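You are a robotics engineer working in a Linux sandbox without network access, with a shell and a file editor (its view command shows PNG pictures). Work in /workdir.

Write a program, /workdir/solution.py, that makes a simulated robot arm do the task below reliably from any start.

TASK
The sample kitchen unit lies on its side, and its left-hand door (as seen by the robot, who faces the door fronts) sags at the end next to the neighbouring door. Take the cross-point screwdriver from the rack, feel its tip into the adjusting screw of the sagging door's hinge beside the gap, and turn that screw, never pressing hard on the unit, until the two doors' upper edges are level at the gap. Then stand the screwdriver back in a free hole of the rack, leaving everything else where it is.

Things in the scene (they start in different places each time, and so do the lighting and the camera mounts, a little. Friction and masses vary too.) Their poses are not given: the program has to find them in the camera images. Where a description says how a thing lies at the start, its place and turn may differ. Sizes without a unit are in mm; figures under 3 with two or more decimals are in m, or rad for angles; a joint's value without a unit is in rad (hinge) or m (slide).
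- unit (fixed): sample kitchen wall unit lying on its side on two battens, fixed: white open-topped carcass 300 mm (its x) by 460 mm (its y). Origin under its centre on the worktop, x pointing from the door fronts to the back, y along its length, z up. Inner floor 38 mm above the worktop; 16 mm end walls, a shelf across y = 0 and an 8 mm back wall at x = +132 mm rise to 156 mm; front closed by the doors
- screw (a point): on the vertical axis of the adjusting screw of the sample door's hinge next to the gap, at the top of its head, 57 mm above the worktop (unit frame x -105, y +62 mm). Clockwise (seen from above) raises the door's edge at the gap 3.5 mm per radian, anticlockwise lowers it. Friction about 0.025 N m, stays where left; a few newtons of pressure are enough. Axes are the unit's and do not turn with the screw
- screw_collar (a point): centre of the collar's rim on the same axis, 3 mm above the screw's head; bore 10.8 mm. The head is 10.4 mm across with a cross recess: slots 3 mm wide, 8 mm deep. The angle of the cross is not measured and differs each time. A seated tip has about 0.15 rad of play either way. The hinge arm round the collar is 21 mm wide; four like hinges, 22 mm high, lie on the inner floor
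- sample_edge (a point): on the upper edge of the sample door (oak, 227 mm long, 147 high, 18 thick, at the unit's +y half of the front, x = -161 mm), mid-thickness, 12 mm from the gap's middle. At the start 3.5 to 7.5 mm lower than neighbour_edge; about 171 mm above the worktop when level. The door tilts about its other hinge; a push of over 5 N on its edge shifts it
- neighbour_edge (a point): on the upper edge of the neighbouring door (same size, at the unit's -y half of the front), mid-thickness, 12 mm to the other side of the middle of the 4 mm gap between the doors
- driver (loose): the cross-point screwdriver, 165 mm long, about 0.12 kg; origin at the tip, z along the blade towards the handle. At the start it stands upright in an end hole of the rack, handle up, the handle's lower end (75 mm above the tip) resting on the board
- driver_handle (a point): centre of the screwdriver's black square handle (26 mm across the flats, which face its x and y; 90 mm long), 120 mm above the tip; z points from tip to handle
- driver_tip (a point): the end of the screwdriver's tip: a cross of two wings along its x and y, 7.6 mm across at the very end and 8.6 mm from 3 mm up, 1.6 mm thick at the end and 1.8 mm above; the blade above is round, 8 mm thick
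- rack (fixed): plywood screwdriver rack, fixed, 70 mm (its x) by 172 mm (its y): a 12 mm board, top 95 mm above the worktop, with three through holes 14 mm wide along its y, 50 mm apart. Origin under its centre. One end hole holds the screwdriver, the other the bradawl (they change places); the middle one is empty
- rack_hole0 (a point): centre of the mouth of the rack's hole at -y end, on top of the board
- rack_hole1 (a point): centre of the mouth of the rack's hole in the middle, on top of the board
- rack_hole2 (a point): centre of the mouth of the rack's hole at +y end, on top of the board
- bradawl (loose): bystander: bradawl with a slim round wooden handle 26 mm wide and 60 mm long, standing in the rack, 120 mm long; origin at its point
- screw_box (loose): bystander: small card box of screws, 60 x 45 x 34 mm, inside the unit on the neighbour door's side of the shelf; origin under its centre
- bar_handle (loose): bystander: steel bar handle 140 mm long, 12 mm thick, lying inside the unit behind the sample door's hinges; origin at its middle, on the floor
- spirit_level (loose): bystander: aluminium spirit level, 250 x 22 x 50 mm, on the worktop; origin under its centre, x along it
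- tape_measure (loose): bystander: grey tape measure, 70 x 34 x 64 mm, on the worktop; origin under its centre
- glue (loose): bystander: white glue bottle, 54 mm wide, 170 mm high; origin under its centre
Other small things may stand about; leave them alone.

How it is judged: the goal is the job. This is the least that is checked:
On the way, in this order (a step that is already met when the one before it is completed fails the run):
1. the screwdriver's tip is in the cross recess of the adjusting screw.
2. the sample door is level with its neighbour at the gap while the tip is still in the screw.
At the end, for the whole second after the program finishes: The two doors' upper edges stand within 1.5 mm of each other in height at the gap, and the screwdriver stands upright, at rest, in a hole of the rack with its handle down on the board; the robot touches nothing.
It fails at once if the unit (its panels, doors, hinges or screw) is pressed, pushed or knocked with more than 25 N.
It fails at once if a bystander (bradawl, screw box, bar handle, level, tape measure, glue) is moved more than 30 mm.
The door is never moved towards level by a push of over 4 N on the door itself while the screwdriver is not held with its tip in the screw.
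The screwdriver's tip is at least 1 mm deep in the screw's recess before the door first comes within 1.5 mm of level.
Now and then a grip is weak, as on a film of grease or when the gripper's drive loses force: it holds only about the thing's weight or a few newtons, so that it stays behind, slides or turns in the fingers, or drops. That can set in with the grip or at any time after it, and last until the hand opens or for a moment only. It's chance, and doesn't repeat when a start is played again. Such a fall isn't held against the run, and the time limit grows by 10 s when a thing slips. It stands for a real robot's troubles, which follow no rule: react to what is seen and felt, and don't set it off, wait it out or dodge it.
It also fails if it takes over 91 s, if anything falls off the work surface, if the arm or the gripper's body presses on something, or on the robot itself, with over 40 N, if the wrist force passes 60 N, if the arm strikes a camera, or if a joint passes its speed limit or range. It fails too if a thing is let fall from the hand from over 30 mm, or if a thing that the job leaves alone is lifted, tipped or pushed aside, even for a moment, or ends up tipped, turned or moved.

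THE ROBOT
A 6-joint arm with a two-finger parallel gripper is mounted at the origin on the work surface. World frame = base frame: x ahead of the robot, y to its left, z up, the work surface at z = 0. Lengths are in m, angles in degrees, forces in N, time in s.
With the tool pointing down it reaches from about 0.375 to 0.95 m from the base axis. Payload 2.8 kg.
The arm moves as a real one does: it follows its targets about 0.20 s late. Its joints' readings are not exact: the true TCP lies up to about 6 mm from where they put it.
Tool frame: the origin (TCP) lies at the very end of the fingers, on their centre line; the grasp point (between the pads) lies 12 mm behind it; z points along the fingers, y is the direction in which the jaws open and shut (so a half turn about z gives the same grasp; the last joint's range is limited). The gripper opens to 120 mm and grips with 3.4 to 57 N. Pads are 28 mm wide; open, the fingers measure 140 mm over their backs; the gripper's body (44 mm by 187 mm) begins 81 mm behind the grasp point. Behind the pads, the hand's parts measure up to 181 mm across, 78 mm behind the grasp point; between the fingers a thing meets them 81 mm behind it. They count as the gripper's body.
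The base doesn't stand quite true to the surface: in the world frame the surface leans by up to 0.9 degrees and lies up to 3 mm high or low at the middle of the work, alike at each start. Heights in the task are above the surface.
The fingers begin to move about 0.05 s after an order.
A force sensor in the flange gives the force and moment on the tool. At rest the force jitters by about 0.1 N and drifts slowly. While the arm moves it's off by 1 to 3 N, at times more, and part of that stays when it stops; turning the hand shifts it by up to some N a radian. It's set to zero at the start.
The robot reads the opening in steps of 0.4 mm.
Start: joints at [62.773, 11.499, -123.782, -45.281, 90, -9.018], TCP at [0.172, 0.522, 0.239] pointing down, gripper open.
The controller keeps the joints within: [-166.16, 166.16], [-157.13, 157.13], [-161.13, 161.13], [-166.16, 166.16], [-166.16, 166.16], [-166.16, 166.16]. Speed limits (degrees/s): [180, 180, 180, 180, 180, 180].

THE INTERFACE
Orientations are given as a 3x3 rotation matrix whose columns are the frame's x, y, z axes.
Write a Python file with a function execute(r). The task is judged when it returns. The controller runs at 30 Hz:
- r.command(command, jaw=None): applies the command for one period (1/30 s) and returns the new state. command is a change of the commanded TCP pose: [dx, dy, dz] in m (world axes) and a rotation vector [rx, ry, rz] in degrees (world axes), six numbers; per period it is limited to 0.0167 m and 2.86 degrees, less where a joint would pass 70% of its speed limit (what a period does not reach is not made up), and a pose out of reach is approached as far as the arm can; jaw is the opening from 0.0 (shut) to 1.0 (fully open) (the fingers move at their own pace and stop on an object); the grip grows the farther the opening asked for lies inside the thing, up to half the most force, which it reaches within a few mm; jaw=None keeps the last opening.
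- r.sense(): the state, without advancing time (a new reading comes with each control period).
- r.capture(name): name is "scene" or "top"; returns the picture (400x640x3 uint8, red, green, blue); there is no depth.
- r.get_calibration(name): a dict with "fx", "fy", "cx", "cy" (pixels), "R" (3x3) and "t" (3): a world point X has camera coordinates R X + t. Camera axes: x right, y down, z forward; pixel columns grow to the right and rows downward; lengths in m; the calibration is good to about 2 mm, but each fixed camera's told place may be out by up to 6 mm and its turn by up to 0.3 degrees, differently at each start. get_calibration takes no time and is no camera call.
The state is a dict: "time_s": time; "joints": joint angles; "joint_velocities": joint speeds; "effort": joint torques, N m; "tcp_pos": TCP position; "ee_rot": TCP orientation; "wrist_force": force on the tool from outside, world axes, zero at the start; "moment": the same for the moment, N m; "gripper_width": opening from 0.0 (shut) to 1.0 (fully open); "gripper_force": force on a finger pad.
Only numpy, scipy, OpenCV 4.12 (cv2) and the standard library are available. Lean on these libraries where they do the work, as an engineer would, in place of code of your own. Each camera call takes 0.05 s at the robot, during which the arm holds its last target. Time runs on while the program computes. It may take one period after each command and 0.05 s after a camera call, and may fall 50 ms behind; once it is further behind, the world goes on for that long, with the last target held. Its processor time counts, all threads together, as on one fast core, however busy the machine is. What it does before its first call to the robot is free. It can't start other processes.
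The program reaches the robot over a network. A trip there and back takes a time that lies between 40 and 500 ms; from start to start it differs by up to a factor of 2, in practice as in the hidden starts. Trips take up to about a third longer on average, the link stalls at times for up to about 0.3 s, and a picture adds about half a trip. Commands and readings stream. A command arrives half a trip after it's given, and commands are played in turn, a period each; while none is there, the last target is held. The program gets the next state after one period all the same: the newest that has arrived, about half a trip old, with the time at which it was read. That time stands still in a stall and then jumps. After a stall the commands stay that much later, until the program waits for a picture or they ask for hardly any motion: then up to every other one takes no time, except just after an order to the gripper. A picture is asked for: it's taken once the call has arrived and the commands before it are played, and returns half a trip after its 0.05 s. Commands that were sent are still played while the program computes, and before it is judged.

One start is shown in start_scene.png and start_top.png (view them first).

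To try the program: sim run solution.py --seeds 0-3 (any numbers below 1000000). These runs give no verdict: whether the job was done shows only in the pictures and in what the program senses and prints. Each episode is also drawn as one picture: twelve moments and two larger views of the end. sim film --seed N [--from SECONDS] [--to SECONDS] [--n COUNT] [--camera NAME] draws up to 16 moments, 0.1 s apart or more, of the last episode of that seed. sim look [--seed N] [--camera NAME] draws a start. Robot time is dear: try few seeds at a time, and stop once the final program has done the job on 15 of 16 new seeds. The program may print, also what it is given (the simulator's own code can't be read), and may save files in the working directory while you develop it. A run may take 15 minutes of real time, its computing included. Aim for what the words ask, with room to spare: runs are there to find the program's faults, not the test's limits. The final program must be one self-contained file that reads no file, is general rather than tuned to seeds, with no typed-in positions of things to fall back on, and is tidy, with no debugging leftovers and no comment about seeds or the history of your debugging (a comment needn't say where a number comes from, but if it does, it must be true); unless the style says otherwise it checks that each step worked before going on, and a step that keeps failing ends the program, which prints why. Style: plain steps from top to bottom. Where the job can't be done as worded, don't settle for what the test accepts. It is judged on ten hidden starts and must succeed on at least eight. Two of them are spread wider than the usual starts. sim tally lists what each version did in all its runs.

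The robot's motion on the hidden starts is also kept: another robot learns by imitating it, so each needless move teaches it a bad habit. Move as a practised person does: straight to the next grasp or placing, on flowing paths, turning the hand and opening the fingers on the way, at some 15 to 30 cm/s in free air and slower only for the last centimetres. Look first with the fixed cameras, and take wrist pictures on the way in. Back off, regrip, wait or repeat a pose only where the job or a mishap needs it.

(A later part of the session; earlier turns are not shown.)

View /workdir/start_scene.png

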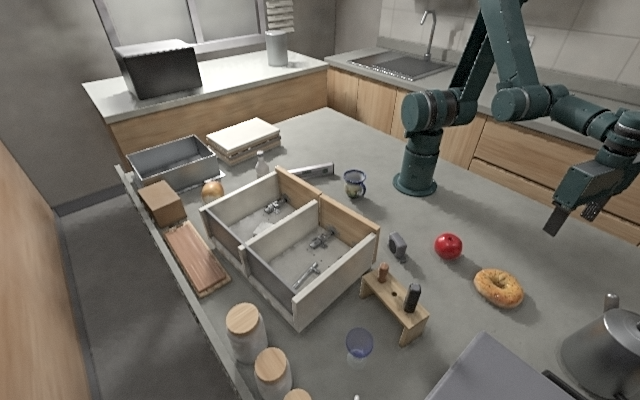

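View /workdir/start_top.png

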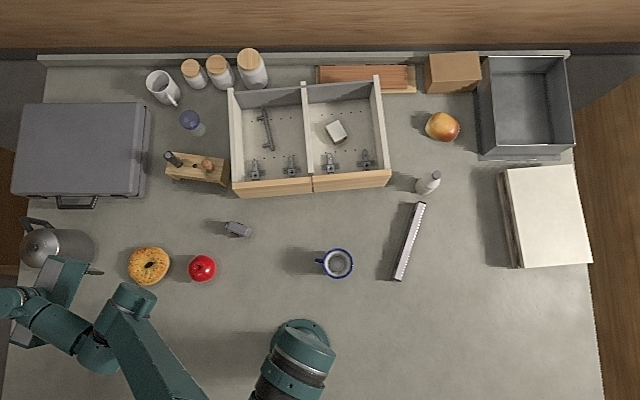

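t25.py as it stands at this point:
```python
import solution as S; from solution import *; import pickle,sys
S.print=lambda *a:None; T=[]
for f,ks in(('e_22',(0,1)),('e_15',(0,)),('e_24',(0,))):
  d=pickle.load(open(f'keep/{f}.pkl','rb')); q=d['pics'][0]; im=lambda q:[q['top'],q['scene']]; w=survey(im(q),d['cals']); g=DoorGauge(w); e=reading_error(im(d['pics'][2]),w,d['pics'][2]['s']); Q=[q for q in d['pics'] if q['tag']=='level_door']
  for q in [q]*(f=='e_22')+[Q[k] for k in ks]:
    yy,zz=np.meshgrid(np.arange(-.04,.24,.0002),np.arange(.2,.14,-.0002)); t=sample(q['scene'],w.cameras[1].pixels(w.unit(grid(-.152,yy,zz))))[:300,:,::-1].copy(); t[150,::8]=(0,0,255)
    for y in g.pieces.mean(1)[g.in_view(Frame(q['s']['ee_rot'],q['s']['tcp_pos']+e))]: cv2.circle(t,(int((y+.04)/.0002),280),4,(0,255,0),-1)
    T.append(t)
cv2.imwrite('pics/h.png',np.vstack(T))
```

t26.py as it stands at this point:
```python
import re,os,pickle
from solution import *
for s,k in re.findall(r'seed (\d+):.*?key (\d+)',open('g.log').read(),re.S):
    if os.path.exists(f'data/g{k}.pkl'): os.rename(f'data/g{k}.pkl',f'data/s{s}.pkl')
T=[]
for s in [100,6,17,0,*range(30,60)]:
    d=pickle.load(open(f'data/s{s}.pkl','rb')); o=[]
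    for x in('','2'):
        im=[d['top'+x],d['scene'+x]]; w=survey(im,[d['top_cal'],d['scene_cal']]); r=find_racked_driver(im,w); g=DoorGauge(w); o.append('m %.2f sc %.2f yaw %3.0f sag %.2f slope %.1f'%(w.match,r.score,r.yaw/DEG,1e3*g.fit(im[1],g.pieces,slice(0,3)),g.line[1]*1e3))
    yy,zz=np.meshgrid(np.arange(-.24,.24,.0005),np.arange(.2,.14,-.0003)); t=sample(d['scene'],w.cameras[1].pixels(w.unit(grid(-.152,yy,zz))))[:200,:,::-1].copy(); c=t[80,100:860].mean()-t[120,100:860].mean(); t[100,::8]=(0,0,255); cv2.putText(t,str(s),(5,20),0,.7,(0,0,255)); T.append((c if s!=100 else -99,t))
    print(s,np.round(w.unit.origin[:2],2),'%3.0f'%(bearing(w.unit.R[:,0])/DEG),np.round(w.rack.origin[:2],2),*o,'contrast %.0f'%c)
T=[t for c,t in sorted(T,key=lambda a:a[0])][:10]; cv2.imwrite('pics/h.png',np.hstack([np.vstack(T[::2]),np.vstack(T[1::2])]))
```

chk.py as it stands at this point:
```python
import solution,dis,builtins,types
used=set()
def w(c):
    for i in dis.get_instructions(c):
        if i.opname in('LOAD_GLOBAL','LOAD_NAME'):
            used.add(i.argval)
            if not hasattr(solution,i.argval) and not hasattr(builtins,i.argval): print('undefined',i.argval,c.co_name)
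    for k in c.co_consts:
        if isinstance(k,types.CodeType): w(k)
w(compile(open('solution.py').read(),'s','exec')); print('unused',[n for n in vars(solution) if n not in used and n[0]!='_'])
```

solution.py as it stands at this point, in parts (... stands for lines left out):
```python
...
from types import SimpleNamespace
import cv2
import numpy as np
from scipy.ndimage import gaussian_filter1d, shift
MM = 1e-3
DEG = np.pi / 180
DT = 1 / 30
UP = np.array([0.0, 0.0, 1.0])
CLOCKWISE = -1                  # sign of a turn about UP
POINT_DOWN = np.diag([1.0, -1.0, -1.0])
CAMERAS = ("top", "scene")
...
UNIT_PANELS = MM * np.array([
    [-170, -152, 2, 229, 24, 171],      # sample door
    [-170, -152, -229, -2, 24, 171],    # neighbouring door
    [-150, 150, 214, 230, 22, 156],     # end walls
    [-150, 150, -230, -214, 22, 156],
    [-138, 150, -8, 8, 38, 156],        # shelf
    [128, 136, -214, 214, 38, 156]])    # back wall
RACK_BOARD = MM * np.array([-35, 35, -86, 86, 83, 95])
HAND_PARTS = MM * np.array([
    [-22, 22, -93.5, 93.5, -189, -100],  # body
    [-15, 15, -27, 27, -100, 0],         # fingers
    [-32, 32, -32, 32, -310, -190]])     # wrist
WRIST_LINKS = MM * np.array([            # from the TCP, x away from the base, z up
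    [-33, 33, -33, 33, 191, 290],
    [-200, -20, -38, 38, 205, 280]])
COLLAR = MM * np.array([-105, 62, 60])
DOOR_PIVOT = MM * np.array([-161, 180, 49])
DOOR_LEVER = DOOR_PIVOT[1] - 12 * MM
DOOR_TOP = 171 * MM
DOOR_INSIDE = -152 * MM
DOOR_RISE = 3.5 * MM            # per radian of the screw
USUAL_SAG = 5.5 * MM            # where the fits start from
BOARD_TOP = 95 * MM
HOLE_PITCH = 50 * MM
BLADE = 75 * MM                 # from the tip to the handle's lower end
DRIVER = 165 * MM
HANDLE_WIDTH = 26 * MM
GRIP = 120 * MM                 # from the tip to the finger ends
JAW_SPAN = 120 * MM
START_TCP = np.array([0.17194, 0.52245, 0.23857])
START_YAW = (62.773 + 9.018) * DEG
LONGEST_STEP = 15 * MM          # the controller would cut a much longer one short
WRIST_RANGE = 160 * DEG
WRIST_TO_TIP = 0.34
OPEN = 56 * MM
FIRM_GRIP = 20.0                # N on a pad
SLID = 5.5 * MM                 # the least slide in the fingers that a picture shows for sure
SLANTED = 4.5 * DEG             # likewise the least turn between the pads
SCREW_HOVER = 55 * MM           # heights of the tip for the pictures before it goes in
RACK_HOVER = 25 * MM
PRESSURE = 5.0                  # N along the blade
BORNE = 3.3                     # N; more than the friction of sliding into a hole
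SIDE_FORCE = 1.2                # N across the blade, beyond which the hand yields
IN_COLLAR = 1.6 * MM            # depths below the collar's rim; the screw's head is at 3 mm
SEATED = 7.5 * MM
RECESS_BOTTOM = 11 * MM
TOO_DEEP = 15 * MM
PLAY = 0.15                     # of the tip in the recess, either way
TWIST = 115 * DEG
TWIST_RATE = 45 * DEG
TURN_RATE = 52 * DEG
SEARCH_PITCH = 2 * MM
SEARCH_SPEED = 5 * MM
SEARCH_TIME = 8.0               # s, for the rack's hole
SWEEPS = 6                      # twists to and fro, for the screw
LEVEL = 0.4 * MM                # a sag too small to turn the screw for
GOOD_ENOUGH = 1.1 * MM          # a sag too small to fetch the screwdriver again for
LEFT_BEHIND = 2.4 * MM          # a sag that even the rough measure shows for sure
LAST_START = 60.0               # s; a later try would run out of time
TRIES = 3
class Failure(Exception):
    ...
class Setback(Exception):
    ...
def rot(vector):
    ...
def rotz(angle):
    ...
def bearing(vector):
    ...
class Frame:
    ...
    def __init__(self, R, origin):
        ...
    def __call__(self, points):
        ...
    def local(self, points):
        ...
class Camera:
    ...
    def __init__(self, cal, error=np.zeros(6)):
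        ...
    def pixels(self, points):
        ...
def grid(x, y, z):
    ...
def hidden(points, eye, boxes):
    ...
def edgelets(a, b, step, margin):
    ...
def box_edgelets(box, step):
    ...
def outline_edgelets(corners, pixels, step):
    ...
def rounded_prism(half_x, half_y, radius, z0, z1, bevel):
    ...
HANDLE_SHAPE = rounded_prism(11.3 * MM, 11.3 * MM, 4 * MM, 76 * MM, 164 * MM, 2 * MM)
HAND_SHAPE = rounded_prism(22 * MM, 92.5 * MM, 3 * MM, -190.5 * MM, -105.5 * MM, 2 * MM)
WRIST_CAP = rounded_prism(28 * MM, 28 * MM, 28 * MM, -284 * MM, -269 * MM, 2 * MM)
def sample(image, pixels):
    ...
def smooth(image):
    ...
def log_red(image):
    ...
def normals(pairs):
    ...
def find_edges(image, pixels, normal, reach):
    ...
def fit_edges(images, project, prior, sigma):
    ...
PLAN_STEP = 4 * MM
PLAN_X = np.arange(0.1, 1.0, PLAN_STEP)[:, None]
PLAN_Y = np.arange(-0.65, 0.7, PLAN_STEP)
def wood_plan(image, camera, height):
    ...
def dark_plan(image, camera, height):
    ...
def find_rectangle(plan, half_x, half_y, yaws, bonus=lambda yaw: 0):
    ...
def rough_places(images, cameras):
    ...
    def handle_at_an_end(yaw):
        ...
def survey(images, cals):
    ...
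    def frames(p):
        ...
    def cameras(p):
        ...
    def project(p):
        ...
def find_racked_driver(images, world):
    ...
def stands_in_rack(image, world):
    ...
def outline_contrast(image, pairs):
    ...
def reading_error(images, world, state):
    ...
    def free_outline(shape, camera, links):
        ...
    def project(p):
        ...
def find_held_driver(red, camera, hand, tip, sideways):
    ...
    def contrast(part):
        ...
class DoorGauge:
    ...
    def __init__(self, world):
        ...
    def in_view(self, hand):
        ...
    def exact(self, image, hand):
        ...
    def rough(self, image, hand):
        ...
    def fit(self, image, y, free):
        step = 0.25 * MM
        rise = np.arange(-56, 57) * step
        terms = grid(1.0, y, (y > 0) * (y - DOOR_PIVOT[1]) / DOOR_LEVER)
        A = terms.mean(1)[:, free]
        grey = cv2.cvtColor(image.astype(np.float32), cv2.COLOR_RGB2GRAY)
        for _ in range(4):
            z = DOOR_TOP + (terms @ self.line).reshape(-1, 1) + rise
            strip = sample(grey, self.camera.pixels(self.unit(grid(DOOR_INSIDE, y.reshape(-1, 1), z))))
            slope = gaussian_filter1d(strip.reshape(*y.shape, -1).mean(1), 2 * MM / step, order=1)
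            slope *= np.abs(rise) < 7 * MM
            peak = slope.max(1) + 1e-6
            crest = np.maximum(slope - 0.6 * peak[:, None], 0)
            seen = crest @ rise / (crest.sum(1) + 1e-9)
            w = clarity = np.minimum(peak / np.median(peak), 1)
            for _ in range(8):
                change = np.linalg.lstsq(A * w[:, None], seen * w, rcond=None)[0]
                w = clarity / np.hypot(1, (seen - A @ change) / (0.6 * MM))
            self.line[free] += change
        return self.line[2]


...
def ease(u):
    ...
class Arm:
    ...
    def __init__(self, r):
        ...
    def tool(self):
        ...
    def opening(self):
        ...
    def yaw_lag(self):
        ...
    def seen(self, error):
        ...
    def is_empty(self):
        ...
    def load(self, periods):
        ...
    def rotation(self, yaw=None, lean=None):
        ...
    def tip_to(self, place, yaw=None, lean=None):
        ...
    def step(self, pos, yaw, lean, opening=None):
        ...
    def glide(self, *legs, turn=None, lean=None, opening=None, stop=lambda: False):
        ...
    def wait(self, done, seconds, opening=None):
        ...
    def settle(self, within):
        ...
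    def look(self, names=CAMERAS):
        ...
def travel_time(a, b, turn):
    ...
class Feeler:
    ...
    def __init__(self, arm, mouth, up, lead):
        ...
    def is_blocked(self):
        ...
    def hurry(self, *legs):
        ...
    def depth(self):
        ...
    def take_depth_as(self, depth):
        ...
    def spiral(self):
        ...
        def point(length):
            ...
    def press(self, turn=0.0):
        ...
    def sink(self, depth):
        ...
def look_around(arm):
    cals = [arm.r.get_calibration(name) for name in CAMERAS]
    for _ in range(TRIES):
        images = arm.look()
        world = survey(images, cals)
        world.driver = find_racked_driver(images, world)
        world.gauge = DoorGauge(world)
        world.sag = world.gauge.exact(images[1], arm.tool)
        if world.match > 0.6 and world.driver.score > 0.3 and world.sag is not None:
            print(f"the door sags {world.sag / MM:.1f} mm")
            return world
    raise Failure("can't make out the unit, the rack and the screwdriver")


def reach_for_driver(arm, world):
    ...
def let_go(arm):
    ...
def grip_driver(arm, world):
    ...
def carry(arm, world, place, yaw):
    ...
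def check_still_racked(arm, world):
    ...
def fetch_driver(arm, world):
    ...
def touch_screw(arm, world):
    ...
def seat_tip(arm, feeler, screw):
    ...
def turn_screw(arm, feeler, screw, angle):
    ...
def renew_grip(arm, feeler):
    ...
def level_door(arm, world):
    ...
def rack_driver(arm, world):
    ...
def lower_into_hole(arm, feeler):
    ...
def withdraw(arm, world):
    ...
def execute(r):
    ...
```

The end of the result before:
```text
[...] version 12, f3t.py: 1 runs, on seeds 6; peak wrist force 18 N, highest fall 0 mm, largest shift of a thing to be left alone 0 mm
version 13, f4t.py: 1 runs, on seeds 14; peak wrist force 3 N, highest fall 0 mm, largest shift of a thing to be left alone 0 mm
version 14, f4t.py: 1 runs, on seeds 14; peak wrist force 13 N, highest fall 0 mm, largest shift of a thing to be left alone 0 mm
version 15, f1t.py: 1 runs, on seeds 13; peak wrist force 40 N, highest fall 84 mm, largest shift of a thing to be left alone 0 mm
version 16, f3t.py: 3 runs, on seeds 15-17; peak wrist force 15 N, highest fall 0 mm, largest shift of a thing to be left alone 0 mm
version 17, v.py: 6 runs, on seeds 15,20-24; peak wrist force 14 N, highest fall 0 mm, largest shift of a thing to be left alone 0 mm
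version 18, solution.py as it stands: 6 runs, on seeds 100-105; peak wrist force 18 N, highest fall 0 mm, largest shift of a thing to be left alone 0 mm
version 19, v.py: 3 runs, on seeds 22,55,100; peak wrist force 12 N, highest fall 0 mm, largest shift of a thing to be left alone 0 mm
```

```bash
cd /workdir && cat t24.py; cat f3.py; cat dev.py; ls keep data | head -120
```

```text
import solution as S; from solution import *; import pickle,sys
S.print=lambda *a:None; np.set_printoptions(precision=2,suppress=True); E=[]
for f in sys.argv[1:]:
  d=pickle.load(open(f,'rb')); q=d['pics'][0]; w=survey([q['top'],q['scene']],d['cals']); s0=DoorGauge(q['scene'],w).sag; s1=DoorGauge(d['pics'][-1]['scene'],w).sag
  t0=[q for q in d['pics'] if q['tag'] in('seat_tip','touch_screw')][-1]['s']['time_s']; t1=[q for q in d['pics'] if q['tag']=='level_door'][-1]['s']['time_s']
  M=[l for l in d['log'] if t0<=l['time_s']<=t1]; fz=np.array([l['wrist_force'][2] for l in M]); fz-=np.median(fz[:25]); dep=np.array([(d['c']-l['tcp_pos']-l['ee_rot']@d['tip'])[2] for l in M]); yaw=np.unwrap([bearing(l['ee_rot'][:,0]) for l in M])
  i=np.argmax(dep>dep[-1]-.004); j=np.nonzero(fz[:i]>3.3)[0][-1]; way=np.sign(yaw[j+2]-yaw[j-2]); o=[]
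  for play in(.2,.25,.3,.35):
    c=c0=yaw[j]+way*play/2
    for y in yaw[j:]: c=np.clip(c,y-play/2,y+play/2)
    o.append((s1-(s0+(c-c0)*DOOR_RISE))*1e3)
  print(f,'%.2f %.2f'%(s0*1e3,s1*1e3),way,np.array(o)); E.append(o)
print(np.mean(E,0),np.std(E,0))

_ld=level_door
def level_door(arm,world):
    _ld(arm,world); n=world.up; arm.glide((arm.pos+n*.14,0,1.)); z=[]
    for y in(.012,-.012):
        c=world.unit([-.161,y,.171])-world.screw_error; arm.glide((arm.tip_to(c+n*.02),0,.7)); arm.wait(lambda:0,.6); f=Feeler(arm,c+n*.002,n,1*MM)
        for i in range(300):
            f.press()
            if arm.load(4)[2]-f.zero[2]>1.3: break
        z.append(f.depth*1e3); arm.glide((arm.pos+n*.02,0,.3))
    print('touch sag %.2f'%(z[0]-z[1]),z)

import pickle as _pk, traceback as _tb
_LOG=[];_PICS=[];_TAG=[''];_X={}
_st=Arm.step;_lk=Arm.look
def _step(s,*a,**k):
    _st(s,*a,**k)
    import sys
    f=sys._getframe(1)
    while f.f_code.co_name in('glide','wait','settle','look','_look','press','feed'): f=f.f_back
    _LOG.append(dict(s.state,cp=s.pos.copy(),cR=s.rotation(s.yaw),tag=_TAG[0] or f.f_code.co_name))
def _look(s,names=CAMERAS):
    im=_lk(s,names); _PICS.append(dict(zip(names,im),s=s.state,tag=_LOG[-1]['tag'])); return im
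Arm.step=_step;Arm.look=_look;_ex=execute
def execute(r):
    np.set_printoptions(precision=2,suppress=True,linewidth=200); _LOG.clear();_PICS.clear()
    try:_ex(r)
    except Exception: print(_tb.format_exc())
    finally:
        cals=[r.get_calibration(n) for n in CAMERAS]; key=int(abs(cals[0]["t"][0])*1e7)%100000; print('key',key)
        _pk.dump(dict(_X,log=_LOG,pics=_PICS,cals=cals),open(f'data/k{key}.pkl','wb'))
data:
C.pkl
D.pkl
e1_88595.pkl
e2_0.pkl
e2_1.pkl
e2_2.pkl
f1t_13.pkl
f3t_15.pkl
f3t_16.pkl
f3t_17.pkl
f3t_6.pkl
f4t_14.pkl
s0.pkl
s1.pkl
s10.pkl
s100.pkl
s11.pkl
s12.pkl
s13.pkl
s14.pkl
s15.pkl
s16.pkl
s17.pkl
s2.pkl
s3.pkl
s30.pkl
s31.pkl
s32.pkl
s33.pkl
s34.pkl
s35.pkl
s36.pkl
s37.pkl
s38.pkl
s39.pkl
s4.pkl
s40.pkl
s41.pkl
s42.pkl
s43.pkl
s44.pkl
s45.pkl
s46.pkl
s47.pkl
s48.pkl
s49.pkl
s5.pkl
s50.pkl
s51.pkl
s52.pkl
s53.pkl
s54.pkl
s55.pkl
s56.pkl
s57.pkl
s58.pkl
s59.pkl
s6.pkl
s7.pkl
s8.pkl
s9.pkl
v_1.pkl
v_10.pkl
v_100.pkl
v_11.pkl
v_12.pkl
v_15.pkl
v_2.pkl
v_20.pkl
v_21.pkl
v_22.pkl
v_23.pkl
v_24.pkl
v_3.pkl
v_4.pkl
v_5.pkl
v_55.pkl
v_6.pkl
v_7.pkl
v_8.pkl
v_9.pkl

keep:
a_1.pkl
a_10.pkl
a_11.pkl
a_12.pkl
a_2.pkl
a_3.pkl
a_4.pkl
a_5.pkl
a_6.pkl
a_7.pkl
a_8.pkl
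a_9.pkl
b_9.pkl
c_13.pkl
c_14.pkl
c_6.pkl
d_14.pkl
d_15.pkl
d_16.pkl
d_17.pkl
e_15.pkl
e_20.pkl
e_21.pkl
e_22.pkl
e_23.pkl
e_24.pkl
f_100.pkl
f_22.pkl
f_55.pkl
```

```bash
cd /workdir && cat > t25.py <<'E'
import pickle,sys,glob,types,numpy as np
src=open('solution.py').read()
def mod(*reps):
    s=src
    for a,b in reps:
        assert a in s; s=s.replace(a,b)
    m=types.ModuleType('m'); exec(s,m.__dict__); return m
V=[mod(),mod(('2 * MM / step','1 * MM / step')),mod(('2 * MM / step','.5 * MM / step')),mod(('2 * MM / step','1 * MM / step'),('0.6 * peak','0.8 * peak'))]
S=V[0]; np.set_printoptions(precision=2,suppress=True,linewidth=200); E=[]
for f in sorted(glob.glob('keep/*.pkl')):
  try:
    d=pickle.load(open(f,'rb')); q=d['pics'][0]; w=S.survey([q['top'],q['scene']],d['cals'])
    def sag(m,im): g=m.DoorGauge(w); return g.fit(im,g.pieces,slice(0,3))*1e3
    last=[p for p in d['pics'] if p['tag']=='withdraw']; last=last[0] if last else d['pics'][-1]
    s0=np.array([sag(m,q['scene']) for m in V]); s1=np.array([sag(m,last['scene']) for m in V])
    P=[q for q in d['pics'] if q['s']['time_s']<last['s']['time_s']]
    t0=[q for q in P if q['tag'] in('seat_tip','touch_screw')][-1]['s']['time_s']; t1=[q for q in P if q['tag']=='level_door'][-1]['s']['time_s']
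    M=[l for l in d['log'] if t0<=l['time_s']<=t1]; fz=np.array([l['wrist_force'][2] for l in M]); fz-=np.median(fz[:25]); dep=np.array([-l['tcp_pos'][2] for l in M]); yaw=np.unwrap([S.bearing(l['ee_rot'][:,0]) for l in M])
    i=np.argmax(dep>dep[-1]-.004); j=np.nonzero(fz[:i]>3.3)[0]
    if len(j): j=j[-1]; way=np.sign(yaw[j+2]-yaw[j-2])
    else: j=i; way=0
    c=c0=yaw[j]+way*.15
    for y in yaw[j:]: c=np.clip(c,y-.15,y+.15)
    turn=-(c-c0)*3.5
    print(f,s0,s1,'%.2f'%turn,s0-turn-s1); E.append(s0-turn-s1)
  except Exception as e: print(f,repr(e))
E=np.array(E); E=E[np.abs(E[:,0])<2]; print(E.mean(0),E.std(0))
E
python3 t25.py
```

```text
keep/a_1.pkl [5.65 5.72 5.76 5.77] [0.53 0.61 0.63 0.65] 5.26 [-0.15 -0.15 -0.13 -0.14]
keep/a_10.pkl [5.15 5.18 5.17 5.16] [-0.52 -0.56 -0.57 -0.58] 5.90 [-0.22 -0.16 -0.16 -0.15]
keep/a_11.pkl [6.52 6.57 6.58 6.61] [-0.4  -0.35 -0.33 -0.33] 6.93 [-0.   -0.01 -0.02  0.01]
keep/a_12.pkl [5.27 5.22 5.21 5.19] [-1.51 -1.79 -1.84 -1.76] 5.51 [1.28 1.51 1.54 1.44]
keep/a_2.pkl [5.63 5.56 5.54 5.54] [-0.53 -0.54 -0.54 -0.55] 5.96 [0.2  0.14 0.13 0.14]
keep/a_3.pkl [6.5  6.47 6.46 6.45] [-0.2  -0.24 -0.26 -0.24] 6.58 [0.12 0.12 0.13 0.11]
keep/a_4.pkl [4.75 4.74 4.75 4.74] [0.39 0.43 0.43 0.44] 4.52 [-0.17 -0.21 -0.21 -0.22]
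keep/a_5.pkl [6.82 6.89 6.93 6.93] [-0.04 -0.    0.02 -0.02] 3.95 [2.91 2.95 2.96 3.  ]
keep/a_6.pkl [3.67 3.76 3.79 3.81] [0.58 0.56 0.56 0.56] 2.37 [0.72 0.84 0.86 0.88]
keep/a_7.pkl [5.75 5.7  5.67 5.63] [0.18 0.18 0.17 0.19] 5.99 [-0.42 -0.47 -0.49 -0.54]
keep/a_8.pkl [4.42 4.39 4.39 4.37] [0.09 0.05 0.04 0.05] 4.38 [-0.04 -0.03 -0.03 -0.05]
keep/a_9.pkl [5.61 5.68 5.68 5.68] [0.99 1.06 1.07 1.09] 6.95 [-2.33 -2.32 -2.34 -2.35]
keep/b_9.pkl [5.61 5.68 5.68 5.68] [-0.59 -0.55 -0.57 -0.58] 6.21 [-0.01  0.02  0.04  0.05]
keep/c_13.pkl [6.68 6.69 6.69 6.68] [-0.65 -0.57 -0.57 -0.56] 7.52 [-0.19 -0.25 -0.27 -0.28]
keep/c_14.pkl IndexError('list index out of range')
keep/c_6.pkl [3.67 3.76 3.79 3.81] [-0.35 -0.27 -0.26 -0.25] 3.73 [0.29 0.3  0.31 0.32]
keep/d_14.pkl [5.24 5.33 5.35 5.34] [-0.46 -0.38 -0.36 -0.34] 7.93 [-2.24 -2.22 -2.22 -2.25]
keep/d_15.pkl [4.99 5.01 5.03 5.05] [1.64 1.55 1.53 1.55] 3.39 [-0.04  0.07  0.11  0.11]
keep/d_16.pkl [4.79 4.82 4.84 4.85] [-0.06 -0.02 -0.02  0.01] 5.10 [-0.25 -0.26 -0.25 -0.26]
keep/d_17.pkl [6.6  6.64 6.65 6.65] [-0.91 -0.87 -0.86 -0.91] 6.33 [1.19 1.18 1.18 1.23]
keep/e_15.pkl [4.99 5.01 5.03 5.05] [-0.55 -0.57 -0.55 -0.56] 5.36 [0.18 0.22 0.21 0.24]
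keep/e_20.pkl [5.45 5.47 5.47 5.47] [-0.57 -0.52 -0.51 -0.52] 5.54 [0.48 0.46 0.44 0.45]
keep/e_21.pkl [5.51 5.59 5.61 5.61] [-0.09  0.01  0.04  0.03] 5.48 [0.12 0.1  0.09 0.1 ]
keep/e_22.pkl [5.58 5.55 5.54 5.53] [2.31 2.2  2.18 2.17] 2.71 [0.56 0.63 0.65 0.65]
keep/e_23.pkl [5.3  5.28 5.29 5.27] [0.21 0.2  0.19 0.21] 5.54 [-0.44 -0.46 -0.43 -0.48]
keep/e_24.pkl [5.5  5.45 5.44 5.43] [-0.21 -0.23 -0.21 -0.25] 5.57 [0.13 0.11 0.08 0.11]
keep/f_100.pkl [3.47 3.48 3.44 3.48] [-0.78 -0.73 -0.72 -0.8 ] 3.63 [0.62 0.58 0.53 0.65]
keep/f_22.pkl [5.58 5.55 5.54 5.53] [-0.86 -0.95 -0.97 -0.98] 5.66 [0.78 0.84 0.85 0.85]
keep/f_55.pkl [5.81 5.83 5.83 5.81] [0.1  0.15 0.18 0.18] 6.23 [-0.53 -0.56 -0.58 -0.61]
[0.17 0.18 0.18 0.18] [0.47 0.5  0.51 0.52]
```

```bash
cd /workdir && cat > t26.py <<'E'
import pickle,numpy as np,cv2
from solution import *
rows=[]
for f in 'a_12 d_17 f_22 f_100 a_11'.split():
    d=pickle.load(open(f'keep/{f}.pkl','rb')); q=d['pics'][0]; w=survey([q['top'],q['scene']],d['cals'])
    last=[p for p in d['pics'] if p['tag']=='withdraw']; last=last[0] if last else d['pics'][-1]
    for im in (q['scene'],last['scene']):
        g=DoorGauge(w); s=g.fit(im,g.pieces,slice(0,3)); print(f,g.line*[1e3,1e3,1e3])
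        y=np.arange(240,-240,-.4)*MM; z=DOOR_TOP+np.arange(25,-20,-.4)[:,None]*MM
        st=np.clip(sample(im.astype(np.float32),g.camera.pixels(w.unit(grid(DOOR_INSIDE,y,z)))),0,255).astype(np.uint8)
        zz=grid(1.0, y, (y > 0) * (y - DOOR_PIVOT[1]) / DOOR_LEVER)@g.line
        for i in range(0,len(y),25): st[int(round((25-zz[i]/MM)/.4)),i:i+4]=(255,0,0)
        rows+= [st,st[:4]*0]
cv2.imwrite('o.png',np.vstack(rows)[...,::-1])
E
python3 t26.py
```

View /workdir/o.png

```text
a_12 [-0.83523605  1.4943718   5.27354612]
a_12 [-0.73189314  2.38580106 -1.51176498]
d_17 [-1.96192832  1.46052511  6.60187875]
d_17 [-2.38235055 -0.88667429 -0.91355507]
f_22 [-2.42406745 -3.15625211  5.58307126]
f_22 [-2.55627692 -4.97664959 -0.8608194 ]
f_100 [-0.8143977  -0.12866798  3.46623762]
f_100 [-0.82276746 -2.50048729 -0.78360606]
a_11 [-1.46139895  2.51590709  6.52287695]
a_11 [-1.36614534  1.75793666 -0.40431875]
```

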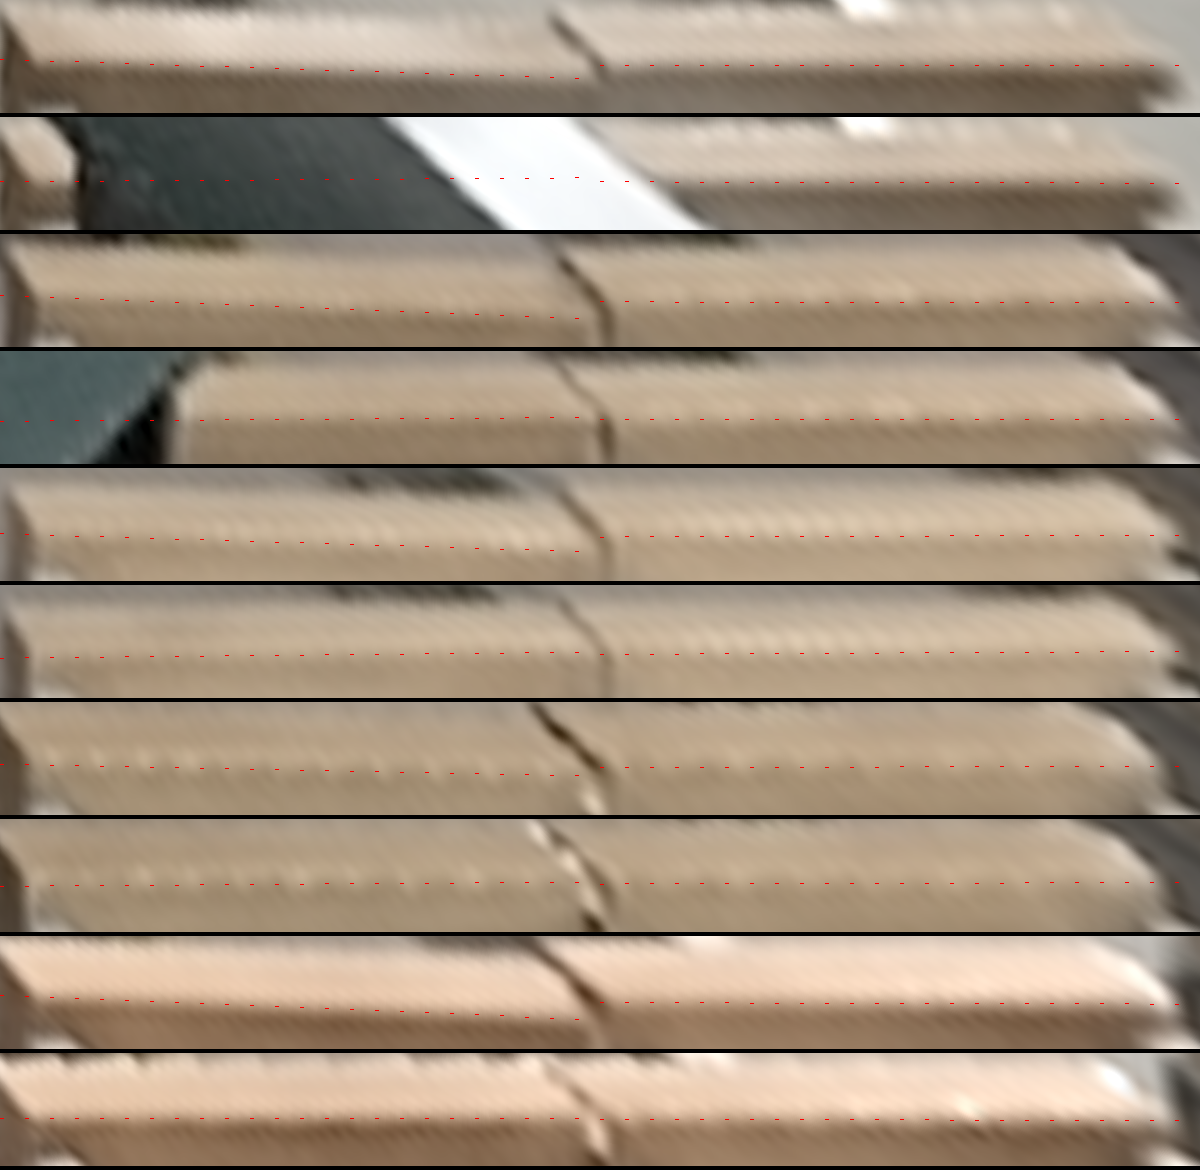

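```bash
cd /workdir && sed -i 's/world.match > 0.6 /world.match > 0.55 /' solution.py solution_dbg.py && grep -n 'world.match' solution.py && python3 chk.py; sim run solution.py --seeds 106-109
```

```text
662:        if world.match > 0.55 and world.driver.score > 0.3 and world.sag is not None:
unused ['execute']
seed 106: ran (26.46 s, 0.72 s of it while the program computed)
  peaks (forces smoothed over 0.04 s; joint_speed as a share of its limit): {'wrist_N': 8.55, 'joint_speed': 0.43}
  printed:
    the door sags 4.2 mm
    the doors' edges are 0.3 mm apart
    done
seed 107: ran (31.56 s, 0.75 s of it while the program computed)
  peaks (forces smoothed over 0.04 s; joint_speed as a share of its limit): {'wrist_N': 13.84, 'joint_speed': 0.56}
  printed:
    the door sags 5.2 mm
    the doors' edges are 0.3 mm apart
    done
seed 108: ran (28.89 s, 0.78 s of it while the program computed)
  peaks (forces smoothed over 0.04 s; joint_speed as a share of its limit): {'wrist_N': 14.06, 'joint_speed': 0.56}
  printed:
    the door sags 6.0 mm
    the doors' edges are 0.3 mm apart
    done
seed 109: ran (27.38 s, 0.78 s of it while the program computed)
  peaks (forces smoothed over 0.04 s; joint_speed as a share of its limit): {'wrist_N': 14.19, 'joint_speed': 0.43}
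  printed:
    the door sags 5.0 mm
    the hand hides the doors from the camera; the counted turn stands
    done
seed 106 drawn, picture: /workdir/pics/film_98_106.png
seed 107 drawn, picture: /workdir/pics/film_98_107.png
seed 108 drawn, picture: /workdir/pics/film_98_108.png
seed 109 drawn, picture: /workdir/pics/film_98_109.png
4 run
```

View /workdir/pics/film_98_109.png

```bash
cd /workdir && sim run solution.py --seeds 110-113
```

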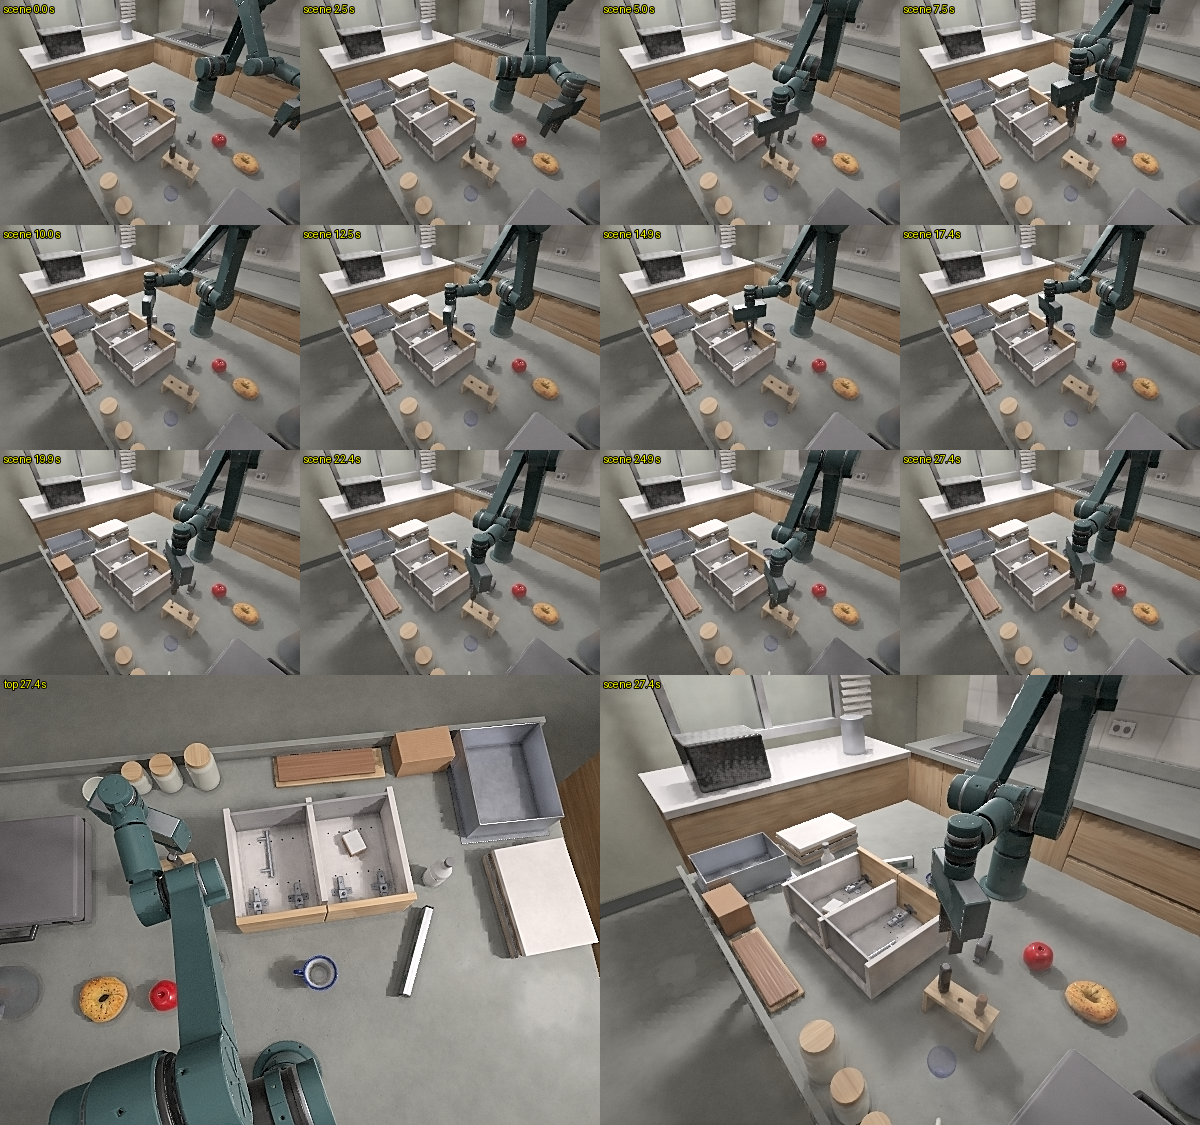

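```text
seed 110: ran (26.9 s, 0.84 s of it while the program computed)
  peaks (forces smoothed over 0.04 s; joint_speed as a share of its limit): {'wrist_N': 9.89, 'joint_speed': 0.38}
  printed:
    the door sags 6.4 mm
    the doors' edges are 0.5 mm apart
    done
seed 111: ran (26.48 s, 0.79 s of it while the program computed)
  peaks (forces smoothed over 0.04 s; joint_speed as a share of its limit): {'wrist_N': 15.83, 'joint_speed': 0.41}
  printed:
    the door sags 4.9 mm
    the doors' edges are 0.5 mm apart
    done
seed 112: ran (26.09 s, 0.7 s of it while the program computed)
  peaks (forces smoothed over 0.04 s; joint_speed as a share of its limit): {'wrist_N': 5.96, 'joint_speed': 0.39}
  printed:
    the door sags 6.2 mm
    the doors' edges are 0.7 mm apart
    done
seed 113: ran (27.91 s, 0.73 s of it while the program computed)
  peaks (forces smoothed over 0.04 s; joint_speed as a share of its limit): {'wrist_N': 13.09, 'joint_speed': 0.45}
  printed:
    the door sags 5.9 mm
    the doors' edges are 0.9 mm apart
    done
seed 110 drawn, picture: /workdir/pics/film_102_110.png
seed 111 drawn, picture: /workdir/pics/film_102_111.png
seed 112 drawn, picture: /workdir/pics/film_102_112.png
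seed 113 drawn, picture: /workdir/pics/film_102_113.png
4 run
```

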